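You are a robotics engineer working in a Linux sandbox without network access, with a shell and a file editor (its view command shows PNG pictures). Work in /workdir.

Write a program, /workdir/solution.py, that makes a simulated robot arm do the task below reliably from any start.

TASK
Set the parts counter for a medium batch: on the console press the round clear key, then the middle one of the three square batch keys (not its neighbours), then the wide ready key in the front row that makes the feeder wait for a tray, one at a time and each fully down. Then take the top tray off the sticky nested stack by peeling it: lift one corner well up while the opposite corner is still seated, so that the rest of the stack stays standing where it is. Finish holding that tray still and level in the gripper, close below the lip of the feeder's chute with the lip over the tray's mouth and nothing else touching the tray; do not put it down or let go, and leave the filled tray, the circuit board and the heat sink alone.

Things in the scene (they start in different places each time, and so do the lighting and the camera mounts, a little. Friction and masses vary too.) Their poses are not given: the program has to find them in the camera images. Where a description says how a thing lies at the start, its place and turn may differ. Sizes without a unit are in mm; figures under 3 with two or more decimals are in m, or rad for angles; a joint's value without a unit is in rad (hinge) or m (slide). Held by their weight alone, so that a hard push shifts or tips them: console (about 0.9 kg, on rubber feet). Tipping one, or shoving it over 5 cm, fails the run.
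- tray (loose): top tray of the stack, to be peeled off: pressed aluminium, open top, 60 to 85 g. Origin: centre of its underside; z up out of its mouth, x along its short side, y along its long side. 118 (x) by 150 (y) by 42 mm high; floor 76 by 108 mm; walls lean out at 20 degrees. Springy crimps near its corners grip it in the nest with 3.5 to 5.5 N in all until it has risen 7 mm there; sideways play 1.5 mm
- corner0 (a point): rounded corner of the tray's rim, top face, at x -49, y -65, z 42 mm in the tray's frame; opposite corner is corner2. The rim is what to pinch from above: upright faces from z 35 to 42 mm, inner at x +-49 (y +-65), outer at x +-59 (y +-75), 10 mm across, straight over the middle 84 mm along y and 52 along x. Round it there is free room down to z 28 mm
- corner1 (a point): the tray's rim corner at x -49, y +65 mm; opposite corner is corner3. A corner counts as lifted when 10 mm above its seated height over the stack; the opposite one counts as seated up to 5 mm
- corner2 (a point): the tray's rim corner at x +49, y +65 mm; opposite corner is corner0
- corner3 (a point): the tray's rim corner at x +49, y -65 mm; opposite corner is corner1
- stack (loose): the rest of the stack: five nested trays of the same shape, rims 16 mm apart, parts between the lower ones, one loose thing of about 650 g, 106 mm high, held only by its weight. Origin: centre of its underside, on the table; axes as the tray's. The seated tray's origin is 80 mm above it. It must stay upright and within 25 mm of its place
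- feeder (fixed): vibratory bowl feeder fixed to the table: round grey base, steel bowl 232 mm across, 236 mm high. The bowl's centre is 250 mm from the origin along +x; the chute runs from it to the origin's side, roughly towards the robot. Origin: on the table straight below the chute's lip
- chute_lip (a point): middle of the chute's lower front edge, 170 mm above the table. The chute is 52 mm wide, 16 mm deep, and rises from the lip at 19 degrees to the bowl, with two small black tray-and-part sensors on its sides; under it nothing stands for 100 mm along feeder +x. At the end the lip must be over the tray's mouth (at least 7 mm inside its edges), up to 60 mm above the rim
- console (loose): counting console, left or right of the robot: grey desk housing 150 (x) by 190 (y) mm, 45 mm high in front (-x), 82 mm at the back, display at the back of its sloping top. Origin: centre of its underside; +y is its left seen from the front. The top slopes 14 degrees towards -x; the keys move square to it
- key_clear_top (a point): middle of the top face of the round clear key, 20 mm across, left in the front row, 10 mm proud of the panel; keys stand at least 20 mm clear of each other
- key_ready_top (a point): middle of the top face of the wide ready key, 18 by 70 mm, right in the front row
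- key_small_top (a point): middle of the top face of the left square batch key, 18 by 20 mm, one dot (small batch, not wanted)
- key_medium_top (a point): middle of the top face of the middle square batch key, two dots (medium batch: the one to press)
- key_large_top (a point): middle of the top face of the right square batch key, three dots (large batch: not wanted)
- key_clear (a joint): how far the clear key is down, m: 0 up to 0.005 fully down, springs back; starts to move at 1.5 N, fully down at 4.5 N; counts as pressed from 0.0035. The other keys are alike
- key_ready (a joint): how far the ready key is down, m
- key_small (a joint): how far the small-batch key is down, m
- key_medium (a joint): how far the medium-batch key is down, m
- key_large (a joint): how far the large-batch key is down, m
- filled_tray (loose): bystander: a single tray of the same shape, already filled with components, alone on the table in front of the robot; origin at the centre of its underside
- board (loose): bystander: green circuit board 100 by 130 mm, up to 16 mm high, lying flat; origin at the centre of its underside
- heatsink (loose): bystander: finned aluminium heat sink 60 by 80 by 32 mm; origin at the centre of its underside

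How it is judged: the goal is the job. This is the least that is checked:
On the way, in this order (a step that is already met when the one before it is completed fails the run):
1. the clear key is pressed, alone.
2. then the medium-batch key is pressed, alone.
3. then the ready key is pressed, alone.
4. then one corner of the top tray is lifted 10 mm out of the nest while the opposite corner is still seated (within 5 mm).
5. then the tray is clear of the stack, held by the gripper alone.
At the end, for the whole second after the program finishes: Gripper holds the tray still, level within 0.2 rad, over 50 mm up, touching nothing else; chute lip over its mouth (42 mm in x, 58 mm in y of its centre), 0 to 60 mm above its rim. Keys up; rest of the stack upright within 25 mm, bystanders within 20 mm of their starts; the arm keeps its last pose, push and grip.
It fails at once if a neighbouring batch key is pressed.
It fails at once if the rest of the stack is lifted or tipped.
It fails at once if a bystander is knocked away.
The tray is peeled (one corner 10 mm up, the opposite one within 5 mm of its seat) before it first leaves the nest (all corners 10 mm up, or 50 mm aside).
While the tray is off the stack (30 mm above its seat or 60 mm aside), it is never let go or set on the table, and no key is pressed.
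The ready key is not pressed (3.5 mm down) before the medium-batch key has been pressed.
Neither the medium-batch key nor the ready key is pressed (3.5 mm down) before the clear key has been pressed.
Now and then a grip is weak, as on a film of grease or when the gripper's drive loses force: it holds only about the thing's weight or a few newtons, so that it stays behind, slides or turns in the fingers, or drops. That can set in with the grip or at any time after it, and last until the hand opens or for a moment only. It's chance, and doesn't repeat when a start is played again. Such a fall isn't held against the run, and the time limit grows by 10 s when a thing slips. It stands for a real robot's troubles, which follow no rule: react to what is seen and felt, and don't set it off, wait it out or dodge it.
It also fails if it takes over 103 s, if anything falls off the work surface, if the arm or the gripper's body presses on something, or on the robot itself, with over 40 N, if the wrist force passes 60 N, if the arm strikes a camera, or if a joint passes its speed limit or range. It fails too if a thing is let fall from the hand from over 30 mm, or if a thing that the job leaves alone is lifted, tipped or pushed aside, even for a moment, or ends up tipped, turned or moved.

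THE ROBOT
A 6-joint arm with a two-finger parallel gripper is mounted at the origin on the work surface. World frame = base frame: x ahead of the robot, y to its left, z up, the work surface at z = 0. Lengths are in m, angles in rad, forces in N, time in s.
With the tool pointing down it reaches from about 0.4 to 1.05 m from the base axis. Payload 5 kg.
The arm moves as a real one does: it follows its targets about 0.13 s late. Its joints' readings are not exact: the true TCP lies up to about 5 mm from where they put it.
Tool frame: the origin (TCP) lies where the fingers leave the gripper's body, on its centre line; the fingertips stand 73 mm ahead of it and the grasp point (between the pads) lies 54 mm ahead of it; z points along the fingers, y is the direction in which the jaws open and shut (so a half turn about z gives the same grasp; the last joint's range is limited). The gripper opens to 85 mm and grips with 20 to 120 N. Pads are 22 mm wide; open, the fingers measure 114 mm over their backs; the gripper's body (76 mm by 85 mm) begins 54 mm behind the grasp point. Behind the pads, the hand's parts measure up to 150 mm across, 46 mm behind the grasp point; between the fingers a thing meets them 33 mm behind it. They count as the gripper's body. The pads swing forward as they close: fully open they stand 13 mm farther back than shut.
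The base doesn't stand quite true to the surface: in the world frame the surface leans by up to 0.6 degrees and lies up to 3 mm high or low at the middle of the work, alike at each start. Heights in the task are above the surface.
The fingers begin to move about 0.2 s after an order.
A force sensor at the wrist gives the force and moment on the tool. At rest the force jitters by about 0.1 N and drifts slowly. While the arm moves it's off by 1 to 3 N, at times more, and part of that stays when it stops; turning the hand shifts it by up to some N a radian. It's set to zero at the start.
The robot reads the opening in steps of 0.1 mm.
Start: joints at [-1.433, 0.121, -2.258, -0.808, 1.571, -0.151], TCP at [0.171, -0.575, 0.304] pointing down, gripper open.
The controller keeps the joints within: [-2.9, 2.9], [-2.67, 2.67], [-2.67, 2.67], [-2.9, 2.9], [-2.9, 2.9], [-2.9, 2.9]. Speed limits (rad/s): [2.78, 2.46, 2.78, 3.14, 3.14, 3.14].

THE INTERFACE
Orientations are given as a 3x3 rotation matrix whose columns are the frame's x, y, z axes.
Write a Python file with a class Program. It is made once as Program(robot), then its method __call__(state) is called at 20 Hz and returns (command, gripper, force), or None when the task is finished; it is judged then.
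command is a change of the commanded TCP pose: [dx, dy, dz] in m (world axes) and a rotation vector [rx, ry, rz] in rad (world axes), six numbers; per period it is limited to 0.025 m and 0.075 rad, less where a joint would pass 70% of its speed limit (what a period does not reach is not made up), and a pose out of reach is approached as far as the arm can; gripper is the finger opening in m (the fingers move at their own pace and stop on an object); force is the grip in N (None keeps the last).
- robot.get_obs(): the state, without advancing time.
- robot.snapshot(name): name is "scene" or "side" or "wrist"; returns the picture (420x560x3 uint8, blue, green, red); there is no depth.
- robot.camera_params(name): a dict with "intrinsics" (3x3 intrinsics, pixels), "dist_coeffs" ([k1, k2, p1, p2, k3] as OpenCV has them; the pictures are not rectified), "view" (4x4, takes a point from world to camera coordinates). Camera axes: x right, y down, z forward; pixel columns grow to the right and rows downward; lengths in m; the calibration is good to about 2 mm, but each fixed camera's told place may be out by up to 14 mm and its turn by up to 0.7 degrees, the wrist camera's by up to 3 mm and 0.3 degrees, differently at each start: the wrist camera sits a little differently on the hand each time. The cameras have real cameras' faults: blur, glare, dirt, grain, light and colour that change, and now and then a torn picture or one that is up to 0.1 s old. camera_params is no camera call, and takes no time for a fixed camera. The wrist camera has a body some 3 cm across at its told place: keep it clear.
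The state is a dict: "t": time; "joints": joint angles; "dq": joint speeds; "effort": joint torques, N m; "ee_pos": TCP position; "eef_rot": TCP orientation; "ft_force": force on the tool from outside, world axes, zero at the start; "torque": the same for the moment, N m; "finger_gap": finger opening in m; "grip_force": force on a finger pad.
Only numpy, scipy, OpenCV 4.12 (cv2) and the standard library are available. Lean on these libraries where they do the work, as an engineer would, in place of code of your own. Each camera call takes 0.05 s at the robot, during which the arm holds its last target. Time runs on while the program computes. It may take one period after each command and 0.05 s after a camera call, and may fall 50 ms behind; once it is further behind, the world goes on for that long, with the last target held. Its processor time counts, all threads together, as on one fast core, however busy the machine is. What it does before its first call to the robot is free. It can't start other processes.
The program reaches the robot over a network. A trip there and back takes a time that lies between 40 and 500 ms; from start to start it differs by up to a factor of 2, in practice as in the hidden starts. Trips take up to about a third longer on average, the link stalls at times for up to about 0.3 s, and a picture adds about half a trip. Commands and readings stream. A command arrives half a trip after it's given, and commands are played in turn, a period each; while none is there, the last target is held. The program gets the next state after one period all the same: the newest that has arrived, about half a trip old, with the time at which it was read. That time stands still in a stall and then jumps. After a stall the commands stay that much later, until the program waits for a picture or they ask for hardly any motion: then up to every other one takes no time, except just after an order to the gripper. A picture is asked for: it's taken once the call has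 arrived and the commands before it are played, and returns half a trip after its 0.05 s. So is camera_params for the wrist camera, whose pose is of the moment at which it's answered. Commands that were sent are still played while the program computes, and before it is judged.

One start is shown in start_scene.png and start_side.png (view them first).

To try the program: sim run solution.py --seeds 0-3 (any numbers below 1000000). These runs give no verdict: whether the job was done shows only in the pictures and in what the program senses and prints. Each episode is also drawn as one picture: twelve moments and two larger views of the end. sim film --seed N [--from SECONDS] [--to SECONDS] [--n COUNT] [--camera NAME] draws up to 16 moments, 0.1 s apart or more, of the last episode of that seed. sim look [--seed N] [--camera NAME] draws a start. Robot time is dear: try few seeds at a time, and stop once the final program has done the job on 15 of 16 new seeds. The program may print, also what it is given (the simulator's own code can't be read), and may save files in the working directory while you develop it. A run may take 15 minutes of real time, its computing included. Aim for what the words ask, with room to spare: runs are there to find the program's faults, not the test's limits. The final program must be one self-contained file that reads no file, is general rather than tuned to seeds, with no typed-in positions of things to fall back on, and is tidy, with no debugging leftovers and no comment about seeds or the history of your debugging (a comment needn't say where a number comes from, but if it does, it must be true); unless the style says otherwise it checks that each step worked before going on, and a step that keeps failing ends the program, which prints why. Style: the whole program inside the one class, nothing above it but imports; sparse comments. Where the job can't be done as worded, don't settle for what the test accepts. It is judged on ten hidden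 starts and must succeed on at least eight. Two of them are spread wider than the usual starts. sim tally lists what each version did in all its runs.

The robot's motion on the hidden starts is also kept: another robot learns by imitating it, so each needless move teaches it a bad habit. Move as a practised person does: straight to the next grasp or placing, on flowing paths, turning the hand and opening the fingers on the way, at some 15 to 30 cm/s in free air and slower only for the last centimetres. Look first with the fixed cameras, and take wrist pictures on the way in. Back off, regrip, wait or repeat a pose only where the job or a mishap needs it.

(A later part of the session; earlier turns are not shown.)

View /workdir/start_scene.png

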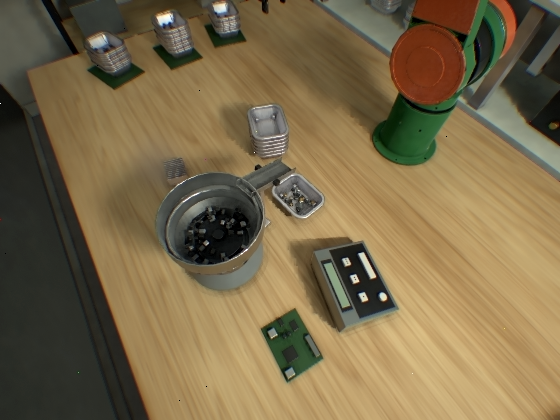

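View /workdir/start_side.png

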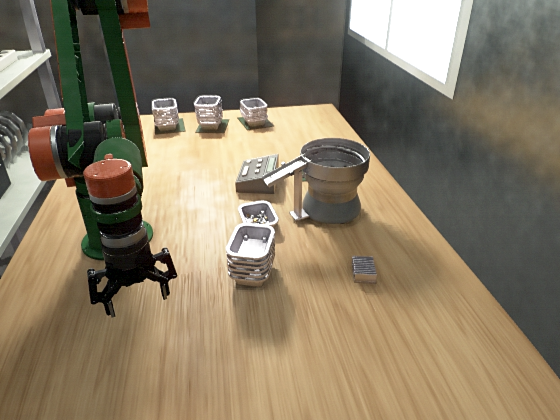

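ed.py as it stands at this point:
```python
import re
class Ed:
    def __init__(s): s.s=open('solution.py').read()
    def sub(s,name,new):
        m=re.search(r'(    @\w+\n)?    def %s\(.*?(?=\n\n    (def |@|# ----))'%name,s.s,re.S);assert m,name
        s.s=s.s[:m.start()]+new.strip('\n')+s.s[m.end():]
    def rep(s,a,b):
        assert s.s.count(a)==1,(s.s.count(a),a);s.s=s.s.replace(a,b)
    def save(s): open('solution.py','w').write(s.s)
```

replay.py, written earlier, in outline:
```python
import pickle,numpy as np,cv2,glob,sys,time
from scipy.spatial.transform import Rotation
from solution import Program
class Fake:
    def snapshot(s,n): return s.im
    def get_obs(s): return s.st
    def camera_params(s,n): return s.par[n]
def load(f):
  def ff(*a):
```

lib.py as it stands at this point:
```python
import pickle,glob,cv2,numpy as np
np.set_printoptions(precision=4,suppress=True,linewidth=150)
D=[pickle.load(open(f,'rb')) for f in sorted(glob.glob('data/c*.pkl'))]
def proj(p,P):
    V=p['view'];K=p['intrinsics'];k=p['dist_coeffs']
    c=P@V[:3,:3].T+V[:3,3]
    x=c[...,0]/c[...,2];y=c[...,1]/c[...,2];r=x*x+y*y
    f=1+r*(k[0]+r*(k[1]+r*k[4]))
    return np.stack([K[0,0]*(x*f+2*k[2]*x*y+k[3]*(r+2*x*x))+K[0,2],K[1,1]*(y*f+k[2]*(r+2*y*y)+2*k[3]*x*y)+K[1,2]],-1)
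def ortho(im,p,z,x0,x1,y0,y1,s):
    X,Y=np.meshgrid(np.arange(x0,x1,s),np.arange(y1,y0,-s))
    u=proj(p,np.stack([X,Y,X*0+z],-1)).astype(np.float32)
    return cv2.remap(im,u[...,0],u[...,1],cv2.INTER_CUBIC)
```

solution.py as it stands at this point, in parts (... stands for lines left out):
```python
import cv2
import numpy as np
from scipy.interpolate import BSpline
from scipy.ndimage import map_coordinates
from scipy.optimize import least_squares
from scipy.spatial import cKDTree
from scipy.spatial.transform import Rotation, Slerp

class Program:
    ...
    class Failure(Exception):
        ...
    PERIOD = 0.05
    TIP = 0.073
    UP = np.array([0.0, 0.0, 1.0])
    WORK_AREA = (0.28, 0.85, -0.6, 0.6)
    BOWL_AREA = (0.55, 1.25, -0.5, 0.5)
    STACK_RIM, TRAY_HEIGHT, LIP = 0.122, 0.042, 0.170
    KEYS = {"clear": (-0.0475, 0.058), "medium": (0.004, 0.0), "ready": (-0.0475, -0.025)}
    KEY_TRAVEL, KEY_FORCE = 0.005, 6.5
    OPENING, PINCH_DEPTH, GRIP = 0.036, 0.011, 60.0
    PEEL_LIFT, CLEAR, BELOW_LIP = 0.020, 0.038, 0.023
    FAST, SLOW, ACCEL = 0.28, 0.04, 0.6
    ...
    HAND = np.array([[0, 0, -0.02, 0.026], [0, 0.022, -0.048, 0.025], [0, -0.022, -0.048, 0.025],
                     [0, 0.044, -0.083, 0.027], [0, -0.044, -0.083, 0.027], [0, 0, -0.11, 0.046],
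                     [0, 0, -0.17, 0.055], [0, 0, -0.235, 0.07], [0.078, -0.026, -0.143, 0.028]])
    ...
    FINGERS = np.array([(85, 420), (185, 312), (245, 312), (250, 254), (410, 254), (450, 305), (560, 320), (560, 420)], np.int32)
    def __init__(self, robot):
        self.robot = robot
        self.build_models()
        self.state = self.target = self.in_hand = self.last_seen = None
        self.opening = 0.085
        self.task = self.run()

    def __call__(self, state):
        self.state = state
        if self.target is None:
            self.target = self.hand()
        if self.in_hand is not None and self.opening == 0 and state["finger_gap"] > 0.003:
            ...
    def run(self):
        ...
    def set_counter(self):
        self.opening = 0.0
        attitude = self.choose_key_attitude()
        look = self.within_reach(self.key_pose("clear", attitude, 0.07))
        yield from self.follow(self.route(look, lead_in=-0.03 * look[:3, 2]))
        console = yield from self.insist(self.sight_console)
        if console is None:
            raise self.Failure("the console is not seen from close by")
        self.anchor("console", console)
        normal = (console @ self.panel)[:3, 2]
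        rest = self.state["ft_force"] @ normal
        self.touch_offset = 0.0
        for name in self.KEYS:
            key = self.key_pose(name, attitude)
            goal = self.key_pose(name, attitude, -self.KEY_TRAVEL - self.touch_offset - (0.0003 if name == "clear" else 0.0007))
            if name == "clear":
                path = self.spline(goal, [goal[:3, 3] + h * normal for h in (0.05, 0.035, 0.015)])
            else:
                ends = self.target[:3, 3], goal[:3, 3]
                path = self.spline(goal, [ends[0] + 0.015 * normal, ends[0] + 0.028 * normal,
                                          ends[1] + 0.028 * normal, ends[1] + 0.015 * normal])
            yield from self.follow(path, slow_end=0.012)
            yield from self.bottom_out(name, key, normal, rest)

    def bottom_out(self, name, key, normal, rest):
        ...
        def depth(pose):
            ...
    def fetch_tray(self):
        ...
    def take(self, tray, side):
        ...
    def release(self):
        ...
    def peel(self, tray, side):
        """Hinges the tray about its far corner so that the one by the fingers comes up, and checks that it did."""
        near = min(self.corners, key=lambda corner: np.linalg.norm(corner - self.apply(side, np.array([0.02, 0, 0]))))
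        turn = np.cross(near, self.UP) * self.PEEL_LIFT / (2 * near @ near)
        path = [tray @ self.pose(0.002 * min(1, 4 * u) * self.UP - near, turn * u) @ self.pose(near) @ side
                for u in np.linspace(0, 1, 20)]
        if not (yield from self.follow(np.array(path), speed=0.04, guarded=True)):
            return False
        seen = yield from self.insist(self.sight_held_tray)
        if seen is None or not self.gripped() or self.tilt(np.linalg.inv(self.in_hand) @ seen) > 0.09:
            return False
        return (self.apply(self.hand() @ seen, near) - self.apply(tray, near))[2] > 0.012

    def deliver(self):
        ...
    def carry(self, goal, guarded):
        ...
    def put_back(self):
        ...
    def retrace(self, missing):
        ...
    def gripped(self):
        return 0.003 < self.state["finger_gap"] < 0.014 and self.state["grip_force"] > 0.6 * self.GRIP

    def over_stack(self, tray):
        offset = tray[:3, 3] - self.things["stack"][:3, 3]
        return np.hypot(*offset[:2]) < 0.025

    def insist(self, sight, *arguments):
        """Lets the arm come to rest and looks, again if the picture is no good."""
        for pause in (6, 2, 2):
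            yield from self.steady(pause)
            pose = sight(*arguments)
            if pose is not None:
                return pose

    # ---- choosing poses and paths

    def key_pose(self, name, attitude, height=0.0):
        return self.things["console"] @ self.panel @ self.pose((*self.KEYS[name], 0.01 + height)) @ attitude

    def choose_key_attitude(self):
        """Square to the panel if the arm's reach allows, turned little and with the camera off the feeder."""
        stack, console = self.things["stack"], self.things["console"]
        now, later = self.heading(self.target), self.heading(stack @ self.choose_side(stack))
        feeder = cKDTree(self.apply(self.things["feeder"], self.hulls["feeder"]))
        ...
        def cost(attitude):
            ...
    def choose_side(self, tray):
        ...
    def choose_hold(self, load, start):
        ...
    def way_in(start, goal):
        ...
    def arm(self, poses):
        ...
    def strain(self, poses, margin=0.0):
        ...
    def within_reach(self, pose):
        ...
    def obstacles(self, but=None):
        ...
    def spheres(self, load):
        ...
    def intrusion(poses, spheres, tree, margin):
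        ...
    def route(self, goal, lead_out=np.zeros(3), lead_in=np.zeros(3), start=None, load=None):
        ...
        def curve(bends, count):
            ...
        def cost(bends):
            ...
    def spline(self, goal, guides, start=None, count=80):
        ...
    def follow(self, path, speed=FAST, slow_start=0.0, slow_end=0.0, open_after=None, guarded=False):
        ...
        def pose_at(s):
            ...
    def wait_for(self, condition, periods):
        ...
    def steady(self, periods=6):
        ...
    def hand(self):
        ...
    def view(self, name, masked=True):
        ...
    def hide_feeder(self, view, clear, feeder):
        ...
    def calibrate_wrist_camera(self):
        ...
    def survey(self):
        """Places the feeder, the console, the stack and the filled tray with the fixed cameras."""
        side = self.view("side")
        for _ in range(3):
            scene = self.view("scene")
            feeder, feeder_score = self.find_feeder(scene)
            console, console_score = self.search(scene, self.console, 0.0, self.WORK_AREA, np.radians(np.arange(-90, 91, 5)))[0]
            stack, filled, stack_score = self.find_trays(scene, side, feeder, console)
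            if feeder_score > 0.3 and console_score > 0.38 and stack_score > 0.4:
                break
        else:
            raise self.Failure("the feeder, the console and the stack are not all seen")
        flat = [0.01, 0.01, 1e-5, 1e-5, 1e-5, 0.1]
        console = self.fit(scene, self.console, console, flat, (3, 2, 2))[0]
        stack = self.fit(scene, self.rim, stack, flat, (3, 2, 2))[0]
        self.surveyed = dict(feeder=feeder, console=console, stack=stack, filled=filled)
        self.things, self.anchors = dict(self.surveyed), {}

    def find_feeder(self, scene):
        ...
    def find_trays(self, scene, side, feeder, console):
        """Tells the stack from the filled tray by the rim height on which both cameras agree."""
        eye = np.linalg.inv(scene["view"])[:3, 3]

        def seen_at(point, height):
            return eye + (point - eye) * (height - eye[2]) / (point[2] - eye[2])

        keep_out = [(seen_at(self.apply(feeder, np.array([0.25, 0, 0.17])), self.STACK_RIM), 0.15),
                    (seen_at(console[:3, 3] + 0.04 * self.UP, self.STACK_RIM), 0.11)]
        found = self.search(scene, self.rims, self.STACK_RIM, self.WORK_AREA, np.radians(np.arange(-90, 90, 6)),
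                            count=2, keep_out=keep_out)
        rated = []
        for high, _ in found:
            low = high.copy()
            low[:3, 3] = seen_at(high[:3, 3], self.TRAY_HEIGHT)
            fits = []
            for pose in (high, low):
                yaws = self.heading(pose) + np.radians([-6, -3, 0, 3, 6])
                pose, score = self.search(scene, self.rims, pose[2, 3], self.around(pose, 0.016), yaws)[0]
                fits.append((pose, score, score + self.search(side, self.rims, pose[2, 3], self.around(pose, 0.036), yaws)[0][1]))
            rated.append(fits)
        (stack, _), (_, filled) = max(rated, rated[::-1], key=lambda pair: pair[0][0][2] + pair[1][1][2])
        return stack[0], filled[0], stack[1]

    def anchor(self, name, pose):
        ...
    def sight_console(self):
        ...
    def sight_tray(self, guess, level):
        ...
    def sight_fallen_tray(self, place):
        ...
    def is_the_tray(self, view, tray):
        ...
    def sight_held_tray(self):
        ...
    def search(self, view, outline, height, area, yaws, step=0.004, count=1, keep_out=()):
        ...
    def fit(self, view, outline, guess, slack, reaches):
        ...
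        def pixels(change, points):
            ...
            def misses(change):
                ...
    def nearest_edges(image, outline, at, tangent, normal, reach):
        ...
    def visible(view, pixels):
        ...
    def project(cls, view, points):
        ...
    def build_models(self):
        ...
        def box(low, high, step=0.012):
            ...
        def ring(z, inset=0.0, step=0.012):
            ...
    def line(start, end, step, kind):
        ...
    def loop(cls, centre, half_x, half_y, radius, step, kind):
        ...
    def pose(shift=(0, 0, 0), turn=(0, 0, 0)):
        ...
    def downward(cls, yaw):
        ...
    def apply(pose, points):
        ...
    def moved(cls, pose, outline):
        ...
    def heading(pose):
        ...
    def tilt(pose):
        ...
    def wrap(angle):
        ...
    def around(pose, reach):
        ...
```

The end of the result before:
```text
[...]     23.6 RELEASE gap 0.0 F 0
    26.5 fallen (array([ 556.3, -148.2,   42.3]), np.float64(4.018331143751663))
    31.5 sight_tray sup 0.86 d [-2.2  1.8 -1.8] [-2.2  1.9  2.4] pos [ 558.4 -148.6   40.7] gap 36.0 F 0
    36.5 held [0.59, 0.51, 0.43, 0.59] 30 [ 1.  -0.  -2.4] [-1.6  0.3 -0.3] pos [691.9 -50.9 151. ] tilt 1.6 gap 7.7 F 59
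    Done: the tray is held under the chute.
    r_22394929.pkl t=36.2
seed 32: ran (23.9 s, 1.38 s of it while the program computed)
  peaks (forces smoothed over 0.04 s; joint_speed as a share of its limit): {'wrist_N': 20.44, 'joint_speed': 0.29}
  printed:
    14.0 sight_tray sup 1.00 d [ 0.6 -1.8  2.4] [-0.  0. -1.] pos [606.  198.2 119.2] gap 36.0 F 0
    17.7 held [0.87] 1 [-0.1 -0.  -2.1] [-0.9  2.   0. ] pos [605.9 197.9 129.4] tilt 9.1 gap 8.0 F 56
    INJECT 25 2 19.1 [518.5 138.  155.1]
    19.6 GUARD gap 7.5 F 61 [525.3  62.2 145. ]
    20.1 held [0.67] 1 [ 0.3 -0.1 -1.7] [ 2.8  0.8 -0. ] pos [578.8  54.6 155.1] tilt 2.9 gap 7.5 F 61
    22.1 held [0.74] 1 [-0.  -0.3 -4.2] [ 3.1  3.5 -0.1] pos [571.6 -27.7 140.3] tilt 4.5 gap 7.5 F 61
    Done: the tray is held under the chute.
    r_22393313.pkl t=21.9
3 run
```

```bash
cd /workdir; python3 - <<'E'
from ed import Ed
e=Ed()
e.rep('''        self.opening = 0.0
        yield from self.wait_for(lambda: self.state["grip_force"] > 0.8 * self.GRIP or self.state["finger_gap"] < 0.003, 36)
        yield self.target
        if self.gripped() and (not self.over_stack(tray) or (yield from self.peel(tray, side))):
            return True
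        yield from self.release()
        return False
''','''        for _ in range(2):
            self.opening = 0.0
            yield from self.wait_for(lambda: self.state["finger_gap"] < 0.012, 40)
            yield from self.wait_for(lambda: self.state["grip_force"] > 0.8 * self.GRIP, 10)
            yield self.target
            firm, on_rim = self.gripped(), 0.003 < self.state["finger_gap"] < 0.014
            if firm and (not self.over_stack(tray) or (yield from self.peel(tray, side))):
                return True
            yield from self.release()
            if firm or not on_rim:
                break
        return False
''')
e.rep('''        path = [tray @ self.pose(0.002 * min(1, 4 * u) * self.UP - near, turn * u)''','''        # The far corner is eased off its seat, or pushed back down if a slip has left it on the crimps.
        ease = np.clip(0.002 + self.things["stack"][2, 3] - self.apply(tray, -near)[2], -0.004, 0.002)
        path = [tray @ self.pose(ease * min(1, 4 * u) * self.UP - near, turn * u)''')
e.rep("count=2, keep_out=keep_out","count=4, keep_out=keep_out")
e.rep("max(rated, rated[::-1], key=","max(permutations(rated, 2), key=")
e.rep("import cv2\n","from itertools import permutations\n\nimport cv2\n")
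e.rep("fits.append((pose, score, score + self.search(side, self.rims, pose[2, 3], self.around(pose, 0.036), yaws)[0][1]))","fits.append((pose, score + self.search(side, self.rims, pose[2, 3], self.around(pose, 0.036), yaws)[0][1]))")
e.rep("pair[0][0][2] + pair[1][1][2]","pair[0][0][1] + pair[1][1][1]")
e.rep("self.STACK_RIM), 0.15)","self.STACK_RIM), 0.13)")
e.rep("console_score > 0.38 and stack_score > 0.4","console_score > 0.35 and stack_score > 0.7")
e.rep("feeder_score > 0.3 ","feeder_score > 0.25 ")
e.save()
E
cat > off2.py <<'E'
from replay import *
import solution
from lib import D
np.set_printoptions(precision=2)
items=[({n:d[n][0] for n in('scene','side')},{n:d[n+'_p'] for n in('scene','side')},d['st'],None) for d in D]
dq=[]
for f in sorted(glob.glob('old/r_*'))[2:]+sorted(glob.glob('log/r_*')):
    L=pickle.load(open(f,'rb'));items.append(({n:[p[1] for p in L['pics'] if p[0]==n][0] for n in('scene','side')},L['par'],L['st'][0][0],L['things']))
    dq+=[np.abs(p[2]['dq']).max() for p in L['pics'][1:] if p[0]=='wrist']
print(np.percentile(dq,[50,90,99,100])*1e3)
class F:
    def snapshot(s,n): return s.im[n]
    def camera_params(s,n): return s.par[n]
    def get_obs(s): return s.st
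pm=solution.permutations
def spy(r,k):
    print('  '.join('%.2f/%.2f'%(a[0][1],a[1][1]) for a in r),end=' ');return pm(r,k)
solution.permutations=spy
for im,par,st,th in items:
    R=F();R.im,R.par,R.st=im,par,st;P=Program(R);t=time.process_time();P.survey();T=P.things
    print(T['stack'][:2,3],T['filled'][:2,3],'' if th is None else np.linalg.norm((T['stack']-th['stack'])[:2,3]).round(3),round(time.process_time()-t,2))
E
python3 off2.py
```

```text
[ 4.05 10.46 22.84 26.53]
1.00/1.52  1.37/0.60  0.40/0.50  0.61/0.43 [ 0.52 -0.31] [0.47 0.05]  0.43
1.45/1.01  1.07/1.58  0.50/0.45  0.54/0.47 [ 0.59 -0.22] [0.41 0.03]  0.45
1.42/0.68  0.67/1.44  0.55/0.53  0.55/0.78 [ 0.57 -0.26] [ 0.44 -0.08]  0.42
0.92/1.41  1.45/0.81  0.58/0.46  0.37/0.41 [ 0.53 -0.21] [ 0.5  -0.01]  0.42
1.42/0.68  0.74/1.31  0.52/0.48  0.51/0.41 [ 0.52 -0.36] [ 0.5  -0.06]  0.41
1.49/0.76  0.73/1.59  0.53/0.49  0.41/0.58 [0.5  0.28] [0.41 0.12]  0.42
1.20/0.95  0.93/1.34  0.41/0.43  0.49/0.30 [0.46 0.25] [ 0.48 -0.04]  0.45
0.96/1.53  1.41/0.80  0.50/0.38  0.72/0.78 [ 0.53 -0.33] [0.49 0.05]  0.42
1.18/0.90  0.76/1.49  0.50/0.50  0.55/0.65 [0.48 0.34] [ 0.54 -0.09]  0.44
1.39/0.84  0.93/1.63  0.44/0.52  0.42/0.40 [0.54 0.22] [ 0.47 -0.05]  0.44
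0.97/1.72  1.50/0.68  0.53/0.54  0.68/0.66 [ 0.45 -0.38] [0.5  0.05]  0.44
1.10/0.88  0.47/0.49  0.52/1.35  0.53/0.58 [0.56 0.22] [ 0.45 -0.02]  0.42
1.43/0.73  0.75/1.44  0.64/0.49  0.44/0.50 [ 0.42 -0.39] [ 0.45 -0.04]  0.42
1.06/1.71  1.44/0.54  0.38/0.55  0.51/0.59 [ 0.48 -0.36] [0.43 0.02]  0.44
1.55/1.04  1.06/1.61  0.40/0.54  0.51/0.53 [0.56 0.23] [ 0.5  -0.04]  0.44
1.44/0.95  0.66/1.51  0.38/0.49  0.62/0.56 [0.44 0.29] [ 0.49 -0.09]  0.44
0.96/1.58  1.43/0.80  0.51/0.39  0.73/0.79 [ 0.52 -0.33] [0.49 0.05] 0.016 0.43
1.44/1.01  1.07/1.58  0.50/0.45  0.55/0.50 [ 0.59 -0.22] [0.41 0.03] 0.028 0.44
0.92/1.41  1.44/0.81  0.57/0.46  0.37/0.41 [ 0.53 -0.21] [ 0.5  -0.01] 0.012 0.44
1.43/0.68  0.67/1.44  0.55/0.50  0.55/0.84 [ 0.57 -0.26] [ 0.44 -0.08] 0.02 0.44
1.01/1.51  1.37/0.60  0.62/0.44  0.40/0.49 [ 0.52 -0.31] [0.47 0.05] 0.008 0.44
1.20/0.96  0.91/1.34  0.38/0.43  0.41/0.37 [0.46 0.25] [ 0.48 -0.04] 0.006 0.44
1.43/0.70  0.71/1.30  0.52/0.47  0.52/0.40 [ 0.52 -0.36] [ 0.5  -0.06] 0.002 0.42
1.16/0.86  0.49/0.49  0.49/1.03  0.50/0.51 [0.56 0.22] [ 0.45 -0.02] 0.008 0.39
1.39/0.85  0.94/1.63  0.44/0.51  0.42/0.41 [0.54 0.22] [ 0.47 -0.05] 0.007 0.39
1.21/0.93  0.79/1.52  0.50/0.51  0.57/0.67 [0.48 0.34] [ 0.54 -0.09] 0.015 0.42
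0.95/1.69  1.50/0.66  0.51/0.53  0.67/0.65 [ 0.45 -0.38] [0.5  0.05] 0.022 0.44
1.56/1.05  1.06/1.61  0.38/0.47  0.50/0.53 [0.56 0.23] [ 0.5  -0.04] 0.009 0.43
1.06/1.71  1.44/0.54  0.38/0.55  0.52/0.59 [ 0.48 -0.36] [0.43 0.02] 0.008 0.43
1.44/0.95  0.66/1.50  0.38/0.49  0.62/0.56 [0.44 0.29] [ 0.49 -0.09] 0.0 0.43
1.40/0.69  0.70/1.39  0.59/0.46  0.41/0.48 [ 0.42 -0.39] [ 0.45 -0.04] 0.014 0.42
1.19/0.94  0.86/1.35  0.46/0.43  0.49/0.40 [0.59 0.23] [ 0.46 -0.05] 0.007 0.42
1.44/0.82  0.89/1.68  0.38/0.37  0.45/0.30 [0.46 0.3 ] [ 0.45 -0.02] 0.011 0.4
0.87/1.42  1.13/0.65  0.39/0.41  0.47/0.53 [0.47 0.41] [0.4  0.03] 0.012 0.42
1.55/1.02  0.92/1.70  0.42/0.46  0.57/0.55 [0.54 0.33] [ 0.47 -0.11] 0.006 0.42
1.35/0.76  0.82/1.51  0.52/0.38  0.52/0.50 [0.47 0.34] [0.49 0.1 ] 0.013 0.38
1.11/1.69  1.47/0.96  0.50/0.38  0.56/0.38 [0.52 0.32] [0.49 0.08] 0.004 0.37
1.14/0.92  1.00/1.36  0.40/0.51  0.43/0.49 [0.54 0.32] [0.45 0.12] 0.011 0.41
1.40/0.68  0.86/1.38  0.47/0.53  0.58/0.74 [ 0.44 -0.34] [0.46 0.01] 0.016 0.43
0.82/1.42  1.39/0.61  0.38/0.46  0.46/0.49 [ 0.4 -0.3] [ 0.51 -0.13] 0.01 0.43
1.02/1.53  1.43/0.83  0.40/0.40  0.54/0.43 [ 0.47 -0.22] [0.48 0.  ] 0.015 0.44
1.36/0.61  0.72/1.59  0.38/0.44  0.54/0.39 [ 0.44 -0.26] [0.48 0.12] 0.027 0.43
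1.44/0.65  0.83/1.52  0.46/0.52  0.54/0.38 [ 0.43 -0.36] [0.44 0.04] 0.035 0.42
0.60/1.03  1.03/0.61  0.41/0.36  0.49/0.41 [ 0.43 -0.35] [ 0.48 -0.12] 0.017 0.42
1.38/0.85  0.85/1.55  0.48/0.48  0.52/0.41 [0.6 0.2] [0.39 0.07] 0.009 0.39
1.45/1.23  0.92/1.58  0.47/0.43  0.44/0.56 [0.46 0.25] [ 0.46 -0.04] 0.008 0.41
0.73/1.05  0.96/0.50  0.39/0.38  0.29/0.31 [ 0.4  -0.34] [ 0.42 -0.11] 0.007 0.4
```

```bash
cd /workdir; python3 - <<'E'
from ed import Ed
e=Ed()
e.sub('insist','''
    def insist(self, sight, *arguments):
        """Lets the arm come to rest and looks, again if the picture is no good. None if it stays so."""
        for pause in (6, 2, 2):
            yield from self.steady(pause)
            pose = sight(*arguments)
            if np.abs(self.state["dq"]).max() > 0.07:
                continue
            if np.linalg.norm((self.hand() - self.target)[:3, 3]) > 0.007:  # the controller has cut a command short
                self.target = self.hand()
            if pose is not None:
                return pose
''')
e.save()
E
sed -n 1,400p solution.py
```

```text
from itertools import permutations

import cv2
import numpy as np
from scipy.interpolate import BSpline
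from scipy.ndimage import map_coordinates
from scipy.optimize import least_squares
from scipy.spatial import cKDTree
from scipy.spatial.transform import Rotation, Slerp


class Program:
    """Keys in a medium batch, peels the top tray off the stack and holds it under the chute.

    Poses are 4x4 matrices. The hand's pose is that of the shut fingertips, a tray's that of
    the middle of its rim's top. Outlines are rows of point, tangent, channel and polarity.
    """

    class Failure(Exception):
        pass

    PERIOD = 0.05
    TIP = 0.073
    UP = np.array([0.0, 0.0, 1.0])
    WORK_AREA = (0.28, 0.85, -0.6, 0.6)
    BOWL_AREA = (0.55, 1.25, -0.5, 0.5)
    STACK_RIM, TRAY_HEIGHT, LIP = 0.122, 0.042, 0.170
    KEYS = {"clear": (-0.0475, 0.058), "medium": (0.004, 0.0), "ready": (-0.0475, -0.025)}
    KEY_TRAVEL, KEY_FORCE = 0.005, 6.5
    OPENING, PINCH_DEPTH, GRIP = 0.036, 0.011, 60.0
    PEEL_LIFT, CLEAR, BELOW_LIP = 0.020, 0.038, 0.023
    FAST, SLOW, ACCEL = 0.28, 0.04, 0.6
    # Spheres (x, y, z, radius) that cover the hand and its camera.
    HAND = np.array([[0, 0, -0.02, 0.026], [0, 0.022, -0.048, 0.025], [0, -0.022, -0.048, 0.025],
                     [0, 0.044, -0.083, 0.027], [0, -0.044, -0.083, 0.027], [0, 0, -0.11, 0.046],
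                     [0, 0, -0.17, 0.055], [0, 0, -0.235, 0.07], [0.078, -0.026, -0.143, 0.028]])

    # Where the fingers are in the wrist picture.
    FINGERS = np.array([(85, 420), (185, 312), (245, 312), (250, 254), (410, 254), (450, 305), (560, 320), (560, 420)], np.int32)

    def __init__(self, robot):
        self.robot = robot
        self.build_models()
        self.state = self.target = self.in_hand = self.last_seen = None
        self.opening = 0.085
        self.task = self.run()

    def __call__(self, state):
        self.state = state
        if self.target is None:
            self.target = self.hand()
        if self.in_hand is not None and self.opening == 0 and state["finger_gap"] > 0.003:
            self.last_seen = self.hand() @ self.in_hand
        try:
            pose = next(self.task)
        except StopIteration:
            return None
        except self.Failure as why:
            print("Stopped:", why)
            return None
        shift = self.apply(pose, -self.TIP * self.UP) - self.apply(self.target, -self.TIP * self.UP)
        turn = Rotation.from_matrix(pose[:3, :3] @ self.target[:3, :3].T).as_rotvec()
        self.target = pose
        return np.r_[shift, turn], self.opening, self.GRIP

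    # ---- the job

    def run(self):
        self.calibrate_wrist_camera()
        self.survey()
        yield from self.set_counter()
        yield from self.fetch_tray()
        print("Done: the tray is held under the chute.")

    def set_counter(self):
        self.opening = 0.0
        attitude = self.choose_key_attitude()
        look = self.within_reach(self.key_pose("clear", attitude, 0.07))
        yield from self.follow(self.route(look, lead_in=-0.03 * look[:3, 2]))
        console = yield from self.insist(self.sight_console)
        if console is None:
            raise self.Failure("the console is not seen from close by")
        self.anchor("console", console)
        normal = (console @ self.panel)[:3, 2]
        rest = self.state["ft_force"] @ normal
        self.touch_offset = 0.0
        for name in self.KEYS:
            key = self.key_pose(name, attitude)
            goal = self.key_pose(name, attitude, -self.KEY_TRAVEL - self.touch_offset - (0.0003 if name == "clear" else 0.0007))
            if name == "clear":
                path = self.spline(goal, [goal[:3, 3] + h * normal for h in (0.05, 0.035, 0.015)])
            else:
                ends = self.target[:3, 3], goal[:3, 3]
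                path = self.spline(goal, [ends[0] + 0.015 * normal, ends[0] + 0.028 * normal,
                                          ends[1] + 0.028 * normal, ends[1] + 0.015 * normal])
            yield from self.follow(path, slow_end=0.012)
            yield from self.bottom_out(name, key, normal, rest)

    def bottom_out(self, name, key, normal, rest):
        """Leans on the key, never far ahead of the readings, until it is felt to be fully down."""
        def depth(pose):
            return (key[:3, 3] - pose[:3, 3]) @ normal

        felt = 0
        for _ in range(120):
            force = self.state["ft_force"] @ normal - rest
            felt = felt + 1 if force > self.KEY_FORCE else 0
            if felt >= 2:
                self.touch_offset = depth(self.hand()) - self.KEY_TRAVEL
                return
            if depth(self.target) > self.KEY_TRAVEL + 0.007:
                break
            ahead = depth(self.target) - depth(self.hand())
            yield self.pose(-normal * (0.0002 if ahead < 0.0019 and not felt else 0)) @ self.target
        raise self.Failure(f"the {name} key does not bottom out")

    def fetch_tray(self):
        tray, untouched = self.things["stack"], True
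        for _ in range(5):
            side = self.choose_side(tray)
            look = self.within_reach(tray @ side @ self.pose((-0.01, 0, -0.07)))
            backing = min(0.05, 0.4 * np.linalg.norm(look[:3, 3] - self.target[:3, 3]))
            yield from self.follow(self.route(look, -backing * self.target[:3, 2], 0.3 * backing * self.UP), open_after=0.04)
            tray = yield from self.insist(self.sight_tray, tray, untouched)
            if untouched:
                if tray is None:
                    raise self.Failure("the top tray is not seen from close by")
                self.anchor("stack", tray)
                untouched = False
            if tray is not None and (yield from self.take(tray, side)) and (yield from self.deliver()):
                return
            tray = yield from self.retrace(tray is None)
        raise self.Failure("the tray keeps slipping")

    def take(self, tray, side):
        """Pinches the rim and, in the nest, peels the tray loose. False if it has not come along."""
        grasp, self.in_hand = tray @ side, np.linalg.inv(side)
        path = self.spline(grasp, [grasp[:3, 3] - h * grasp[:3, 2] for h in (0.05, 0.035, 0.015)])
        yield from self.follow(path, slow_end=0.015)
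        for _ in range(2):
            self.opening = 0.0
            yield from self.wait_for(lambda: self.state["finger_gap"] < 0.012, 40)
            yield from self.wait_for(lambda: self.state["grip_force"] > 0.8 * self.GRIP, 10)
            yield self.target
            firm, on_rim = self.gripped(), 0.003 < self.state["finger_gap"] < 0.014
            if firm and (not self.over_stack(tray) or (yield from self.peel(tray, side))):
                return True
            yield from self.release()
            if firm or not on_rim:
                break
        return False

    def release(self):
        self.opening = self.OPENING
        yield from self.wait_for(lambda: self.state["finger_gap"] > 0.6 * self.OPENING, 40)

    def peel(self, tray, side):
        """Hinges the tray about its far corner so that the one by the fingers comes up, and checks that it did."""
        near = min(self.corners, key=lambda corner: np.linalg.norm(corner - self.apply(side, np.array([0.02, 0, 0]))))
        turn = np.cross(near, self.UP) * self.PEEL_LIFT / (2 * near @ near)
        # The far corner is eased off its seat, or pushed back down if a slip has left it on the crimps.
        ease = np.clip(0.002 + self.things["stack"][2, 3] - self.apply(tray, -near)[2], -0.004, 0.002)
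        path = [tray @ self.pose(ease * min(1, 4 * u) * self.UP - near, turn * u) @ self.pose(near) @ side
                for u in np.linspace(0, 1, 20)]
        if not (yield from self.follow(np.array(path), speed=0.04, guarded=True)):
            return False
        seen = yield from self.insist(self.sight_held_tray)
        if seen is None or not self.gripped() or self.tilt(np.linalg.inv(self.in_hand) @ seen) > 0.09:
            return False
        return (self.apply(self.hand() @ seen, near) - self.apply(tray, near))[2] > 0.012

    def deliver(self):
        """Carries the tray under the lip, levelling it if it has turned. False once it is out of the hand."""
        for _ in range(4):
            goal, _ = self.choose_hold(self.in_hand, self.target)
            if self.strain(goal) > 0:
                break
            arrived = yield from self.carry(goal, guarded=True)
            seen = yield from self.insist(self.sight_held_tray)
            if self.state["finger_gap"] < 0.003:
                yield from self.release()
                return False
            if seen is None:
                raise self.Failure("the tray is between the fingers but cannot be made out")
            tray = self.hand() @ seen
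            drift = np.linalg.norm((tray - goal @ self.in_hand)[:3, 3])
            if arrived and self.gripped() and self.tilt(tray) < 0.1 and drift < 0.012:
                return True
            self.in_hand = seen
            if not self.gripped() or self.tilt(seen @ self.downward(0)) > 0.45:
                break
        yield from self.put_back()
        return False

    def carry(self, goal, guarded):
        """Lifts the tray out of the nest or off the table if need be, and takes it on to the goal."""
        tray, seat = self.target @ self.in_hand, self.things["stack"]
        if self.over_stack(tray) and tray[2, 3] < seat[2, 3] + 0.03:
            clear = self.pose((*tray[:2, 3], seat[2, 3] + self.CLEAR), (0, 0, self.heading(tray))) @ np.linalg.inv(self.in_hand)
        else:
            clear = self.pose(max(0, 0.115 - tray[2, 3]) * self.UP) @ self.target
        lifting = clear[2, 3] > self.target[2, 3] + 0.001
        start = clear if lifting else self.target
        lead_in = (self.within_reach(self.pose(self.way_in(start, goal)) @ goal) - goal)[:3, 3]
        path = self.route(goal, 0.006 * lifting * self.UP, lead_in, start, self.in_hand)
        if lifting:
            path = np.concatenate([self.spline(clear, []), path[1:]])
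        return (yield from self.follow(path, slow_start=0.01 * lifting, slow_end=0.008, guarded=guarded))

    def put_back(self):
        """Sets a badly held tray back into the nest, the one place where it may be let go."""
        seat, pinch = self.things["stack"], np.linalg.inv(self.in_hand)
        options = [seat @ self.pose(self.CLEAR * self.UP, (0, 0, yaw)) @ pinch for yaw in (0, np.pi)]
        above = min(options, key=lambda pose: 1000 * self.strain(pose) + abs(self.arm(pose)[1] - self.arm(self.target)[1]))
        if self.strain(above) > 0.005:
            raise self.Failure("the tray has turned too far in the fingers to be put back")
        if not self.over_stack(self.target @ self.in_hand):
            yield from self.carry(above, guarded=False)
            seen = yield from self.insist(self.sight_held_tray)
            self.in_hand = self.in_hand if seen is None else seen
        if self.state["finger_gap"] > 0.003:
            nested = self.pose((0.014 - self.CLEAR) * self.UP) @ above @ np.linalg.inv(pinch) @ np.linalg.inv(self.in_hand)
            yield from self.follow(self.spline(nested, []), speed=self.SLOW)
            yield from self.steady()
        yield from self.release()

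    def retrace(self, missing):
        """Where to look for the tray after a mishap: on the stack if it was lost there, else where it is seen from above."""
        if not missing and self.over_stack(self.last_seen):
            return self.things["stack"]
        place = self.last_seen[:3, 3].copy()
        for shift in (0.0, 0.09, -0.09):
            attitude = self.downward(np.arctan2(place[1], place[0]) - np.pi / 2)
            above = self.within_reach(self.pose((*place[:2], 0.27)) @ attitude @ self.pose((shift, 0.05, 0)))
            yield from self.follow(self.route(above, 0.5 * max(0, 0.27 - self.target[2, 3]) * self.UP))
            yield from self.steady()
            tray = self.sight_fallen_tray(place)
            if tray is not None:
                return tray
        raise self.Failure("the fallen tray is not found lying mouth up")

    def gripped(self):
        return 0.003 < self.state["finger_gap"] < 0.014 and self.state["grip_force"] > 0.6 * self.GRIP

    def over_stack(self, tray):
        offset = tray[:3, 3] - self.things["stack"][:3, 3]
        return np.hypot(*offset[:2]) < 0.025

    def insist(self, sight, *arguments):
        """Lets the arm come to rest and looks, again if the picture is no good. None if it stays so."""
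        for pause in (6, 2, 2):
            yield from self.steady(pause)
            pose = sight(*arguments)
            if np.abs(self.state["dq"]).max() > 0.07:
                continue
            if np.linalg.norm((self.hand() - self.target)[:3, 3]) > 0.007:  # the controller has cut a command short
                self.target = self.hand()
            if pose is not None:
                return pose

    # ---- choosing poses and paths

    def key_pose(self, name, attitude, height=0.0):
        return self.things["console"] @ self.panel @ self.pose((*self.KEYS[name], 0.01 + height)) @ attitude

    def choose_key_attitude(self):
        """Square to the panel if the arm's reach allows, turned little and with the camera off the feeder."""
        stack, console = self.things["stack"], self.things["console"]
        now, later = self.heading(self.target), self.heading(stack @ self.choose_side(stack))
        feeder = cKDTree(self.apply(self.things["feeder"], self.hulls["feeder"]))
        sideways = np.cross(self.UP, console[:3, 3]) @ (console @ self.panel)[:3, :3] / np.linalg.norm(console[:3, 3])

        def cost(attitude):
            poses = np.array([self.key_pose(name, attitude, h) for name in self.KEYS for h in (0, 0.03)])
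            yaw = self.heading(poses[0])
            return (self.wrap(yaw - now) ** 2 + self.wrap(yaw - later) ** 2 + 10 * (np.pi - self.tilt(attitude))
                    + 1000 * self.strain(poses, 0.015).max() + 200 * self.intrusion(poses, self.HAND, feeder, 0.03).max())

        return min((self.pose(turn=lean * sideways) @ self.downward(yaw)
                    for lean in (0, 0.1, 0.2, 0.3, 0.4) for yaw in np.arange(-np.pi, 1.0, 0.15)), key=cost)

    def choose_side(self, tray):
        """The pinch in the middle of that side of the rim which suits both the taking and the holding."""
        sides = [self.pose(turn=(0, 0, k * np.pi / 2)) @ self.pose((-reach, 0, -self.PINCH_DEPTH)) @ self.downward(yaw)
                 for yaw in (-np.pi / 2, np.pi / 2) for k, reach in enumerate((0.054, 0.070) * 2)]
        poses, tree = tray @ np.array(sides), self.obstacles("stack" if self.over_stack(tray) else None)
        # Long sides give the shorter lever; the last four leave the tray half out of the camera's view.
        costs = np.array([0, 0.35, 0, 0.35, 3, 3.35, 3, 3.35]) + 0.1 * self.arm(poses)[1] ** 2
        costs += 1000 * (self.strain(poses, 0.01) + self.strain(poses @ self.pose((0, 0, -0.05))))
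        for height in (0, 0.03, 0.06, 0.1):
            costs += 200 * self.intrusion(poses @ self.pose((0, 0, -height)), self.HAND, tree, 0.012)
        best, least = None, np.inf
        for k in np.argsort(costs):
            if costs[k] < least:
                total = costs[k] + self.choose_hold(np.linalg.inv(sides[k]), poses[k])[1]
                if total < least:
                    best, least = sides[k], total
        return best

    def choose_hold(self, load, start):
        """The hand's pose that has the tray level under the lip, with a free way in from `start`, and its cost."""
        feeder, pinch = self.things["feeder"], np.linalg.inv(load)
        facing = self.pose(turn=(0, 0, -np.arctan2(-pinch[1, 3], -pinch[0, 3]))) @ pinch
        options = np.array([(yaw, x, y, z) for yaw in np.linspace(-1.8, 1.8, 25)
                            for x in (0, -0.01, -0.022) for y in (-0.02, 0, 0.02) for z in (0, 0.009)])
        poses = np.array([feeder @ self.pose((0, 0, self.LIP - self.BELOW_LIP), (0, 0, yaw)) @ self.pose(shift) @ facing
                          for yaw, *shift in options])
        swing = self.arm(poses)[1] - self.arm(start)[1] - self.arm(poses)[0] + self.arm(start)[0]
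        costs = 15 * np.linalg.norm(options[:, 1:], axis=1) + 0.1 * options[:, 0] ** 2 + 0.3 * swing ** 2 + 1000 * self.strain(poses, 0.002)
        tree, spheres = self.obstacles(), self.spheres(load)
        best, least = None, np.inf
        for k in np.argsort(costs):
            if costs[k] >= least:
                break
            way = np.array([self.within_reach(self.pose(share * self.way_in(start, poses[k])) @ poses[k]) for share in (0, 0.5, 1, 1.5)])
            total = costs[k] + self.intrusion(way, spheres, tree, 0.016) @ (150, 80, 60, 20)
            if total < least:
                best, least = poses[k], total
        return best, least

    @staticmethod
    def way_in(start, goal):
        """The level last stretch of a carry."""
        back = (start - goal)[:3, 3] * (1, 1, 0)
        return back * min(0.25, 0.07 / (np.linalg.norm(back) + 1e-6))

    def arm(self, poses):
        """The base joint, the last joint and the span from shoulder to wrist, for poses of the hand."""
        pointing = poses[..., :3, 2]
        x, y, z = np.moveaxis(poses[..., :3, 3] - (0.1589 + self.TIP) * pointing, -1, 0)
        base = np.arctan2(y, x) - np.arcsin(0.0903 / np.maximum(np.hypot(x, y), 0.1))
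        outward = np.cos(base), np.sin(base)
        pitch = np.arctan2(pointing[..., 0] * outward[0] + pointing[..., 1] * outward[1], -pointing[..., 2])
        radius = np.maximum(x * outward[0] + y * outward[1] - 0.2575 * np.cos(pitch), 0)
        return base, self.wrap(base - self.heading(poses)), np.hypot(radius, z - 0.2575 * np.sin(pitch) - 0.3491)

    def strain(self, poses, margin=0.0):
        """How far poses lie beyond the range of the elbow or of the last joint; zero within it."""
        _, twist, span = self.arm(poses)
        return np.maximum(0, 0.2 + margin - span) + np.maximum(0, span - 0.8) + 0.1 * np.maximum(0, np.abs(twist) - 2.7)

    def within_reach(self, pose):
        outward = self.pose(0.003 * pose[:3, 3] * (1, 1, 0) / np.linalg.norm(pose[:2, 3]))
        while self.arm(pose)[2] < 0.202:
            pose = outward @ pose
        return pose

    def obstacles(self, but=None):
        return cKDTree(np.vstack([self.apply(pose, self.hulls[name]) for name, pose in self.things.items() if name != but]))

    def spheres(self, load):
        if load is None:
            return self.HAND
        points = self.apply(load, self.hulls["filled"])
        return np.vstack([self.HAND, np.c_[points, np.zeros(len(points))]])

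    @staticmethod
    def intrusion(poses, spheres, tree, margin):
        centres = np.einsum("nij,kj->nki", poses[:, :3, :3], spheres[:, :3]) + poses[:, None, :3, 3]
        gaps = tree.query(centres, distance_upper_bound=0.1)[0] - spheres[:, 3]
        return np.maximum(0, margin - gaps.min(1))

    def route(self, goal, lead_out=np.zeros(3), lead_in=np.zeros(3), start=None, load=None):
        """A short smooth curve round the base that stays within reach and keeps its distance from the things."""
        start = self.target if start is None else start
        ends = np.array([start[:3, 3] + lead_out, goal[:3, 3] + lead_in])
        polar = np.c_[np.arctan2(ends[:, 1], ends[:, 0]), np.hypot(ends[:, 0], ends[:, 1]), ends[:, 2]]
        u = np.linspace(0, 1, 6)[:, None]
        angle, radius, height = (polar[0] + u * (polar[1] - polar[0])).T
        bumps = 6.75 * np.c_[u * (1 - u) ** 2, u ** 2 * (1 - u)]
        tree, spheres = self.obstacles(), self.spheres(load)
        margin = 0.04 if load is None else 0.02

        def curve(bends, count):
            r, z = radius + bumps @ bends[:2], height + bumps @ bends[2:]
            return self.spline(goal, np.c_[r * np.cos(angle), r * np.sin(angle), z], start, count)

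        def cost(bends):
            path = curve(bends, 36)
            steps = np.linalg.norm(np.diff(path[:, :3, 3], axis=0), axis=1)
            trouble = 20000 * self.intrusion(path, spheres, tree, margin) ** 2 + 200000 * self.strain(path, 0.006) ** 2
            return steps @ (1 + trouble[1:]) + 2 * bends @ bends

        bends = np.zeros(4)
        best = cost(bends)
        for size in (0.06, 0.03, 0.03, 0.015, 0.015, 0.007):
            for nudge in size * np.vstack([np.eye(4), -np.eye(4)]):
                trial = cost(bends + nudge)
                if trial < best:
                    best, bends = trial, bends + nudge
        return curve(bends, 150)

    def spline(self, goal, guides, start=None, count=80):
        start = self.target if start is None else start
        points = np.array([start[:3, 3], *guides, goal[:3, 3]])
        degree = min(3, len(points) - 1)
        knots = np.r_[[0] * degree, np.linspace(0, 1, len(points) - degree + 1), [1] * degree]
        u = np.linspace(0, 1, count)
        path = np.tile(np.eye(4), (count, 1, 1))
        path[:, :3, 3] = BSpline(knots, points, degree)(u)
```

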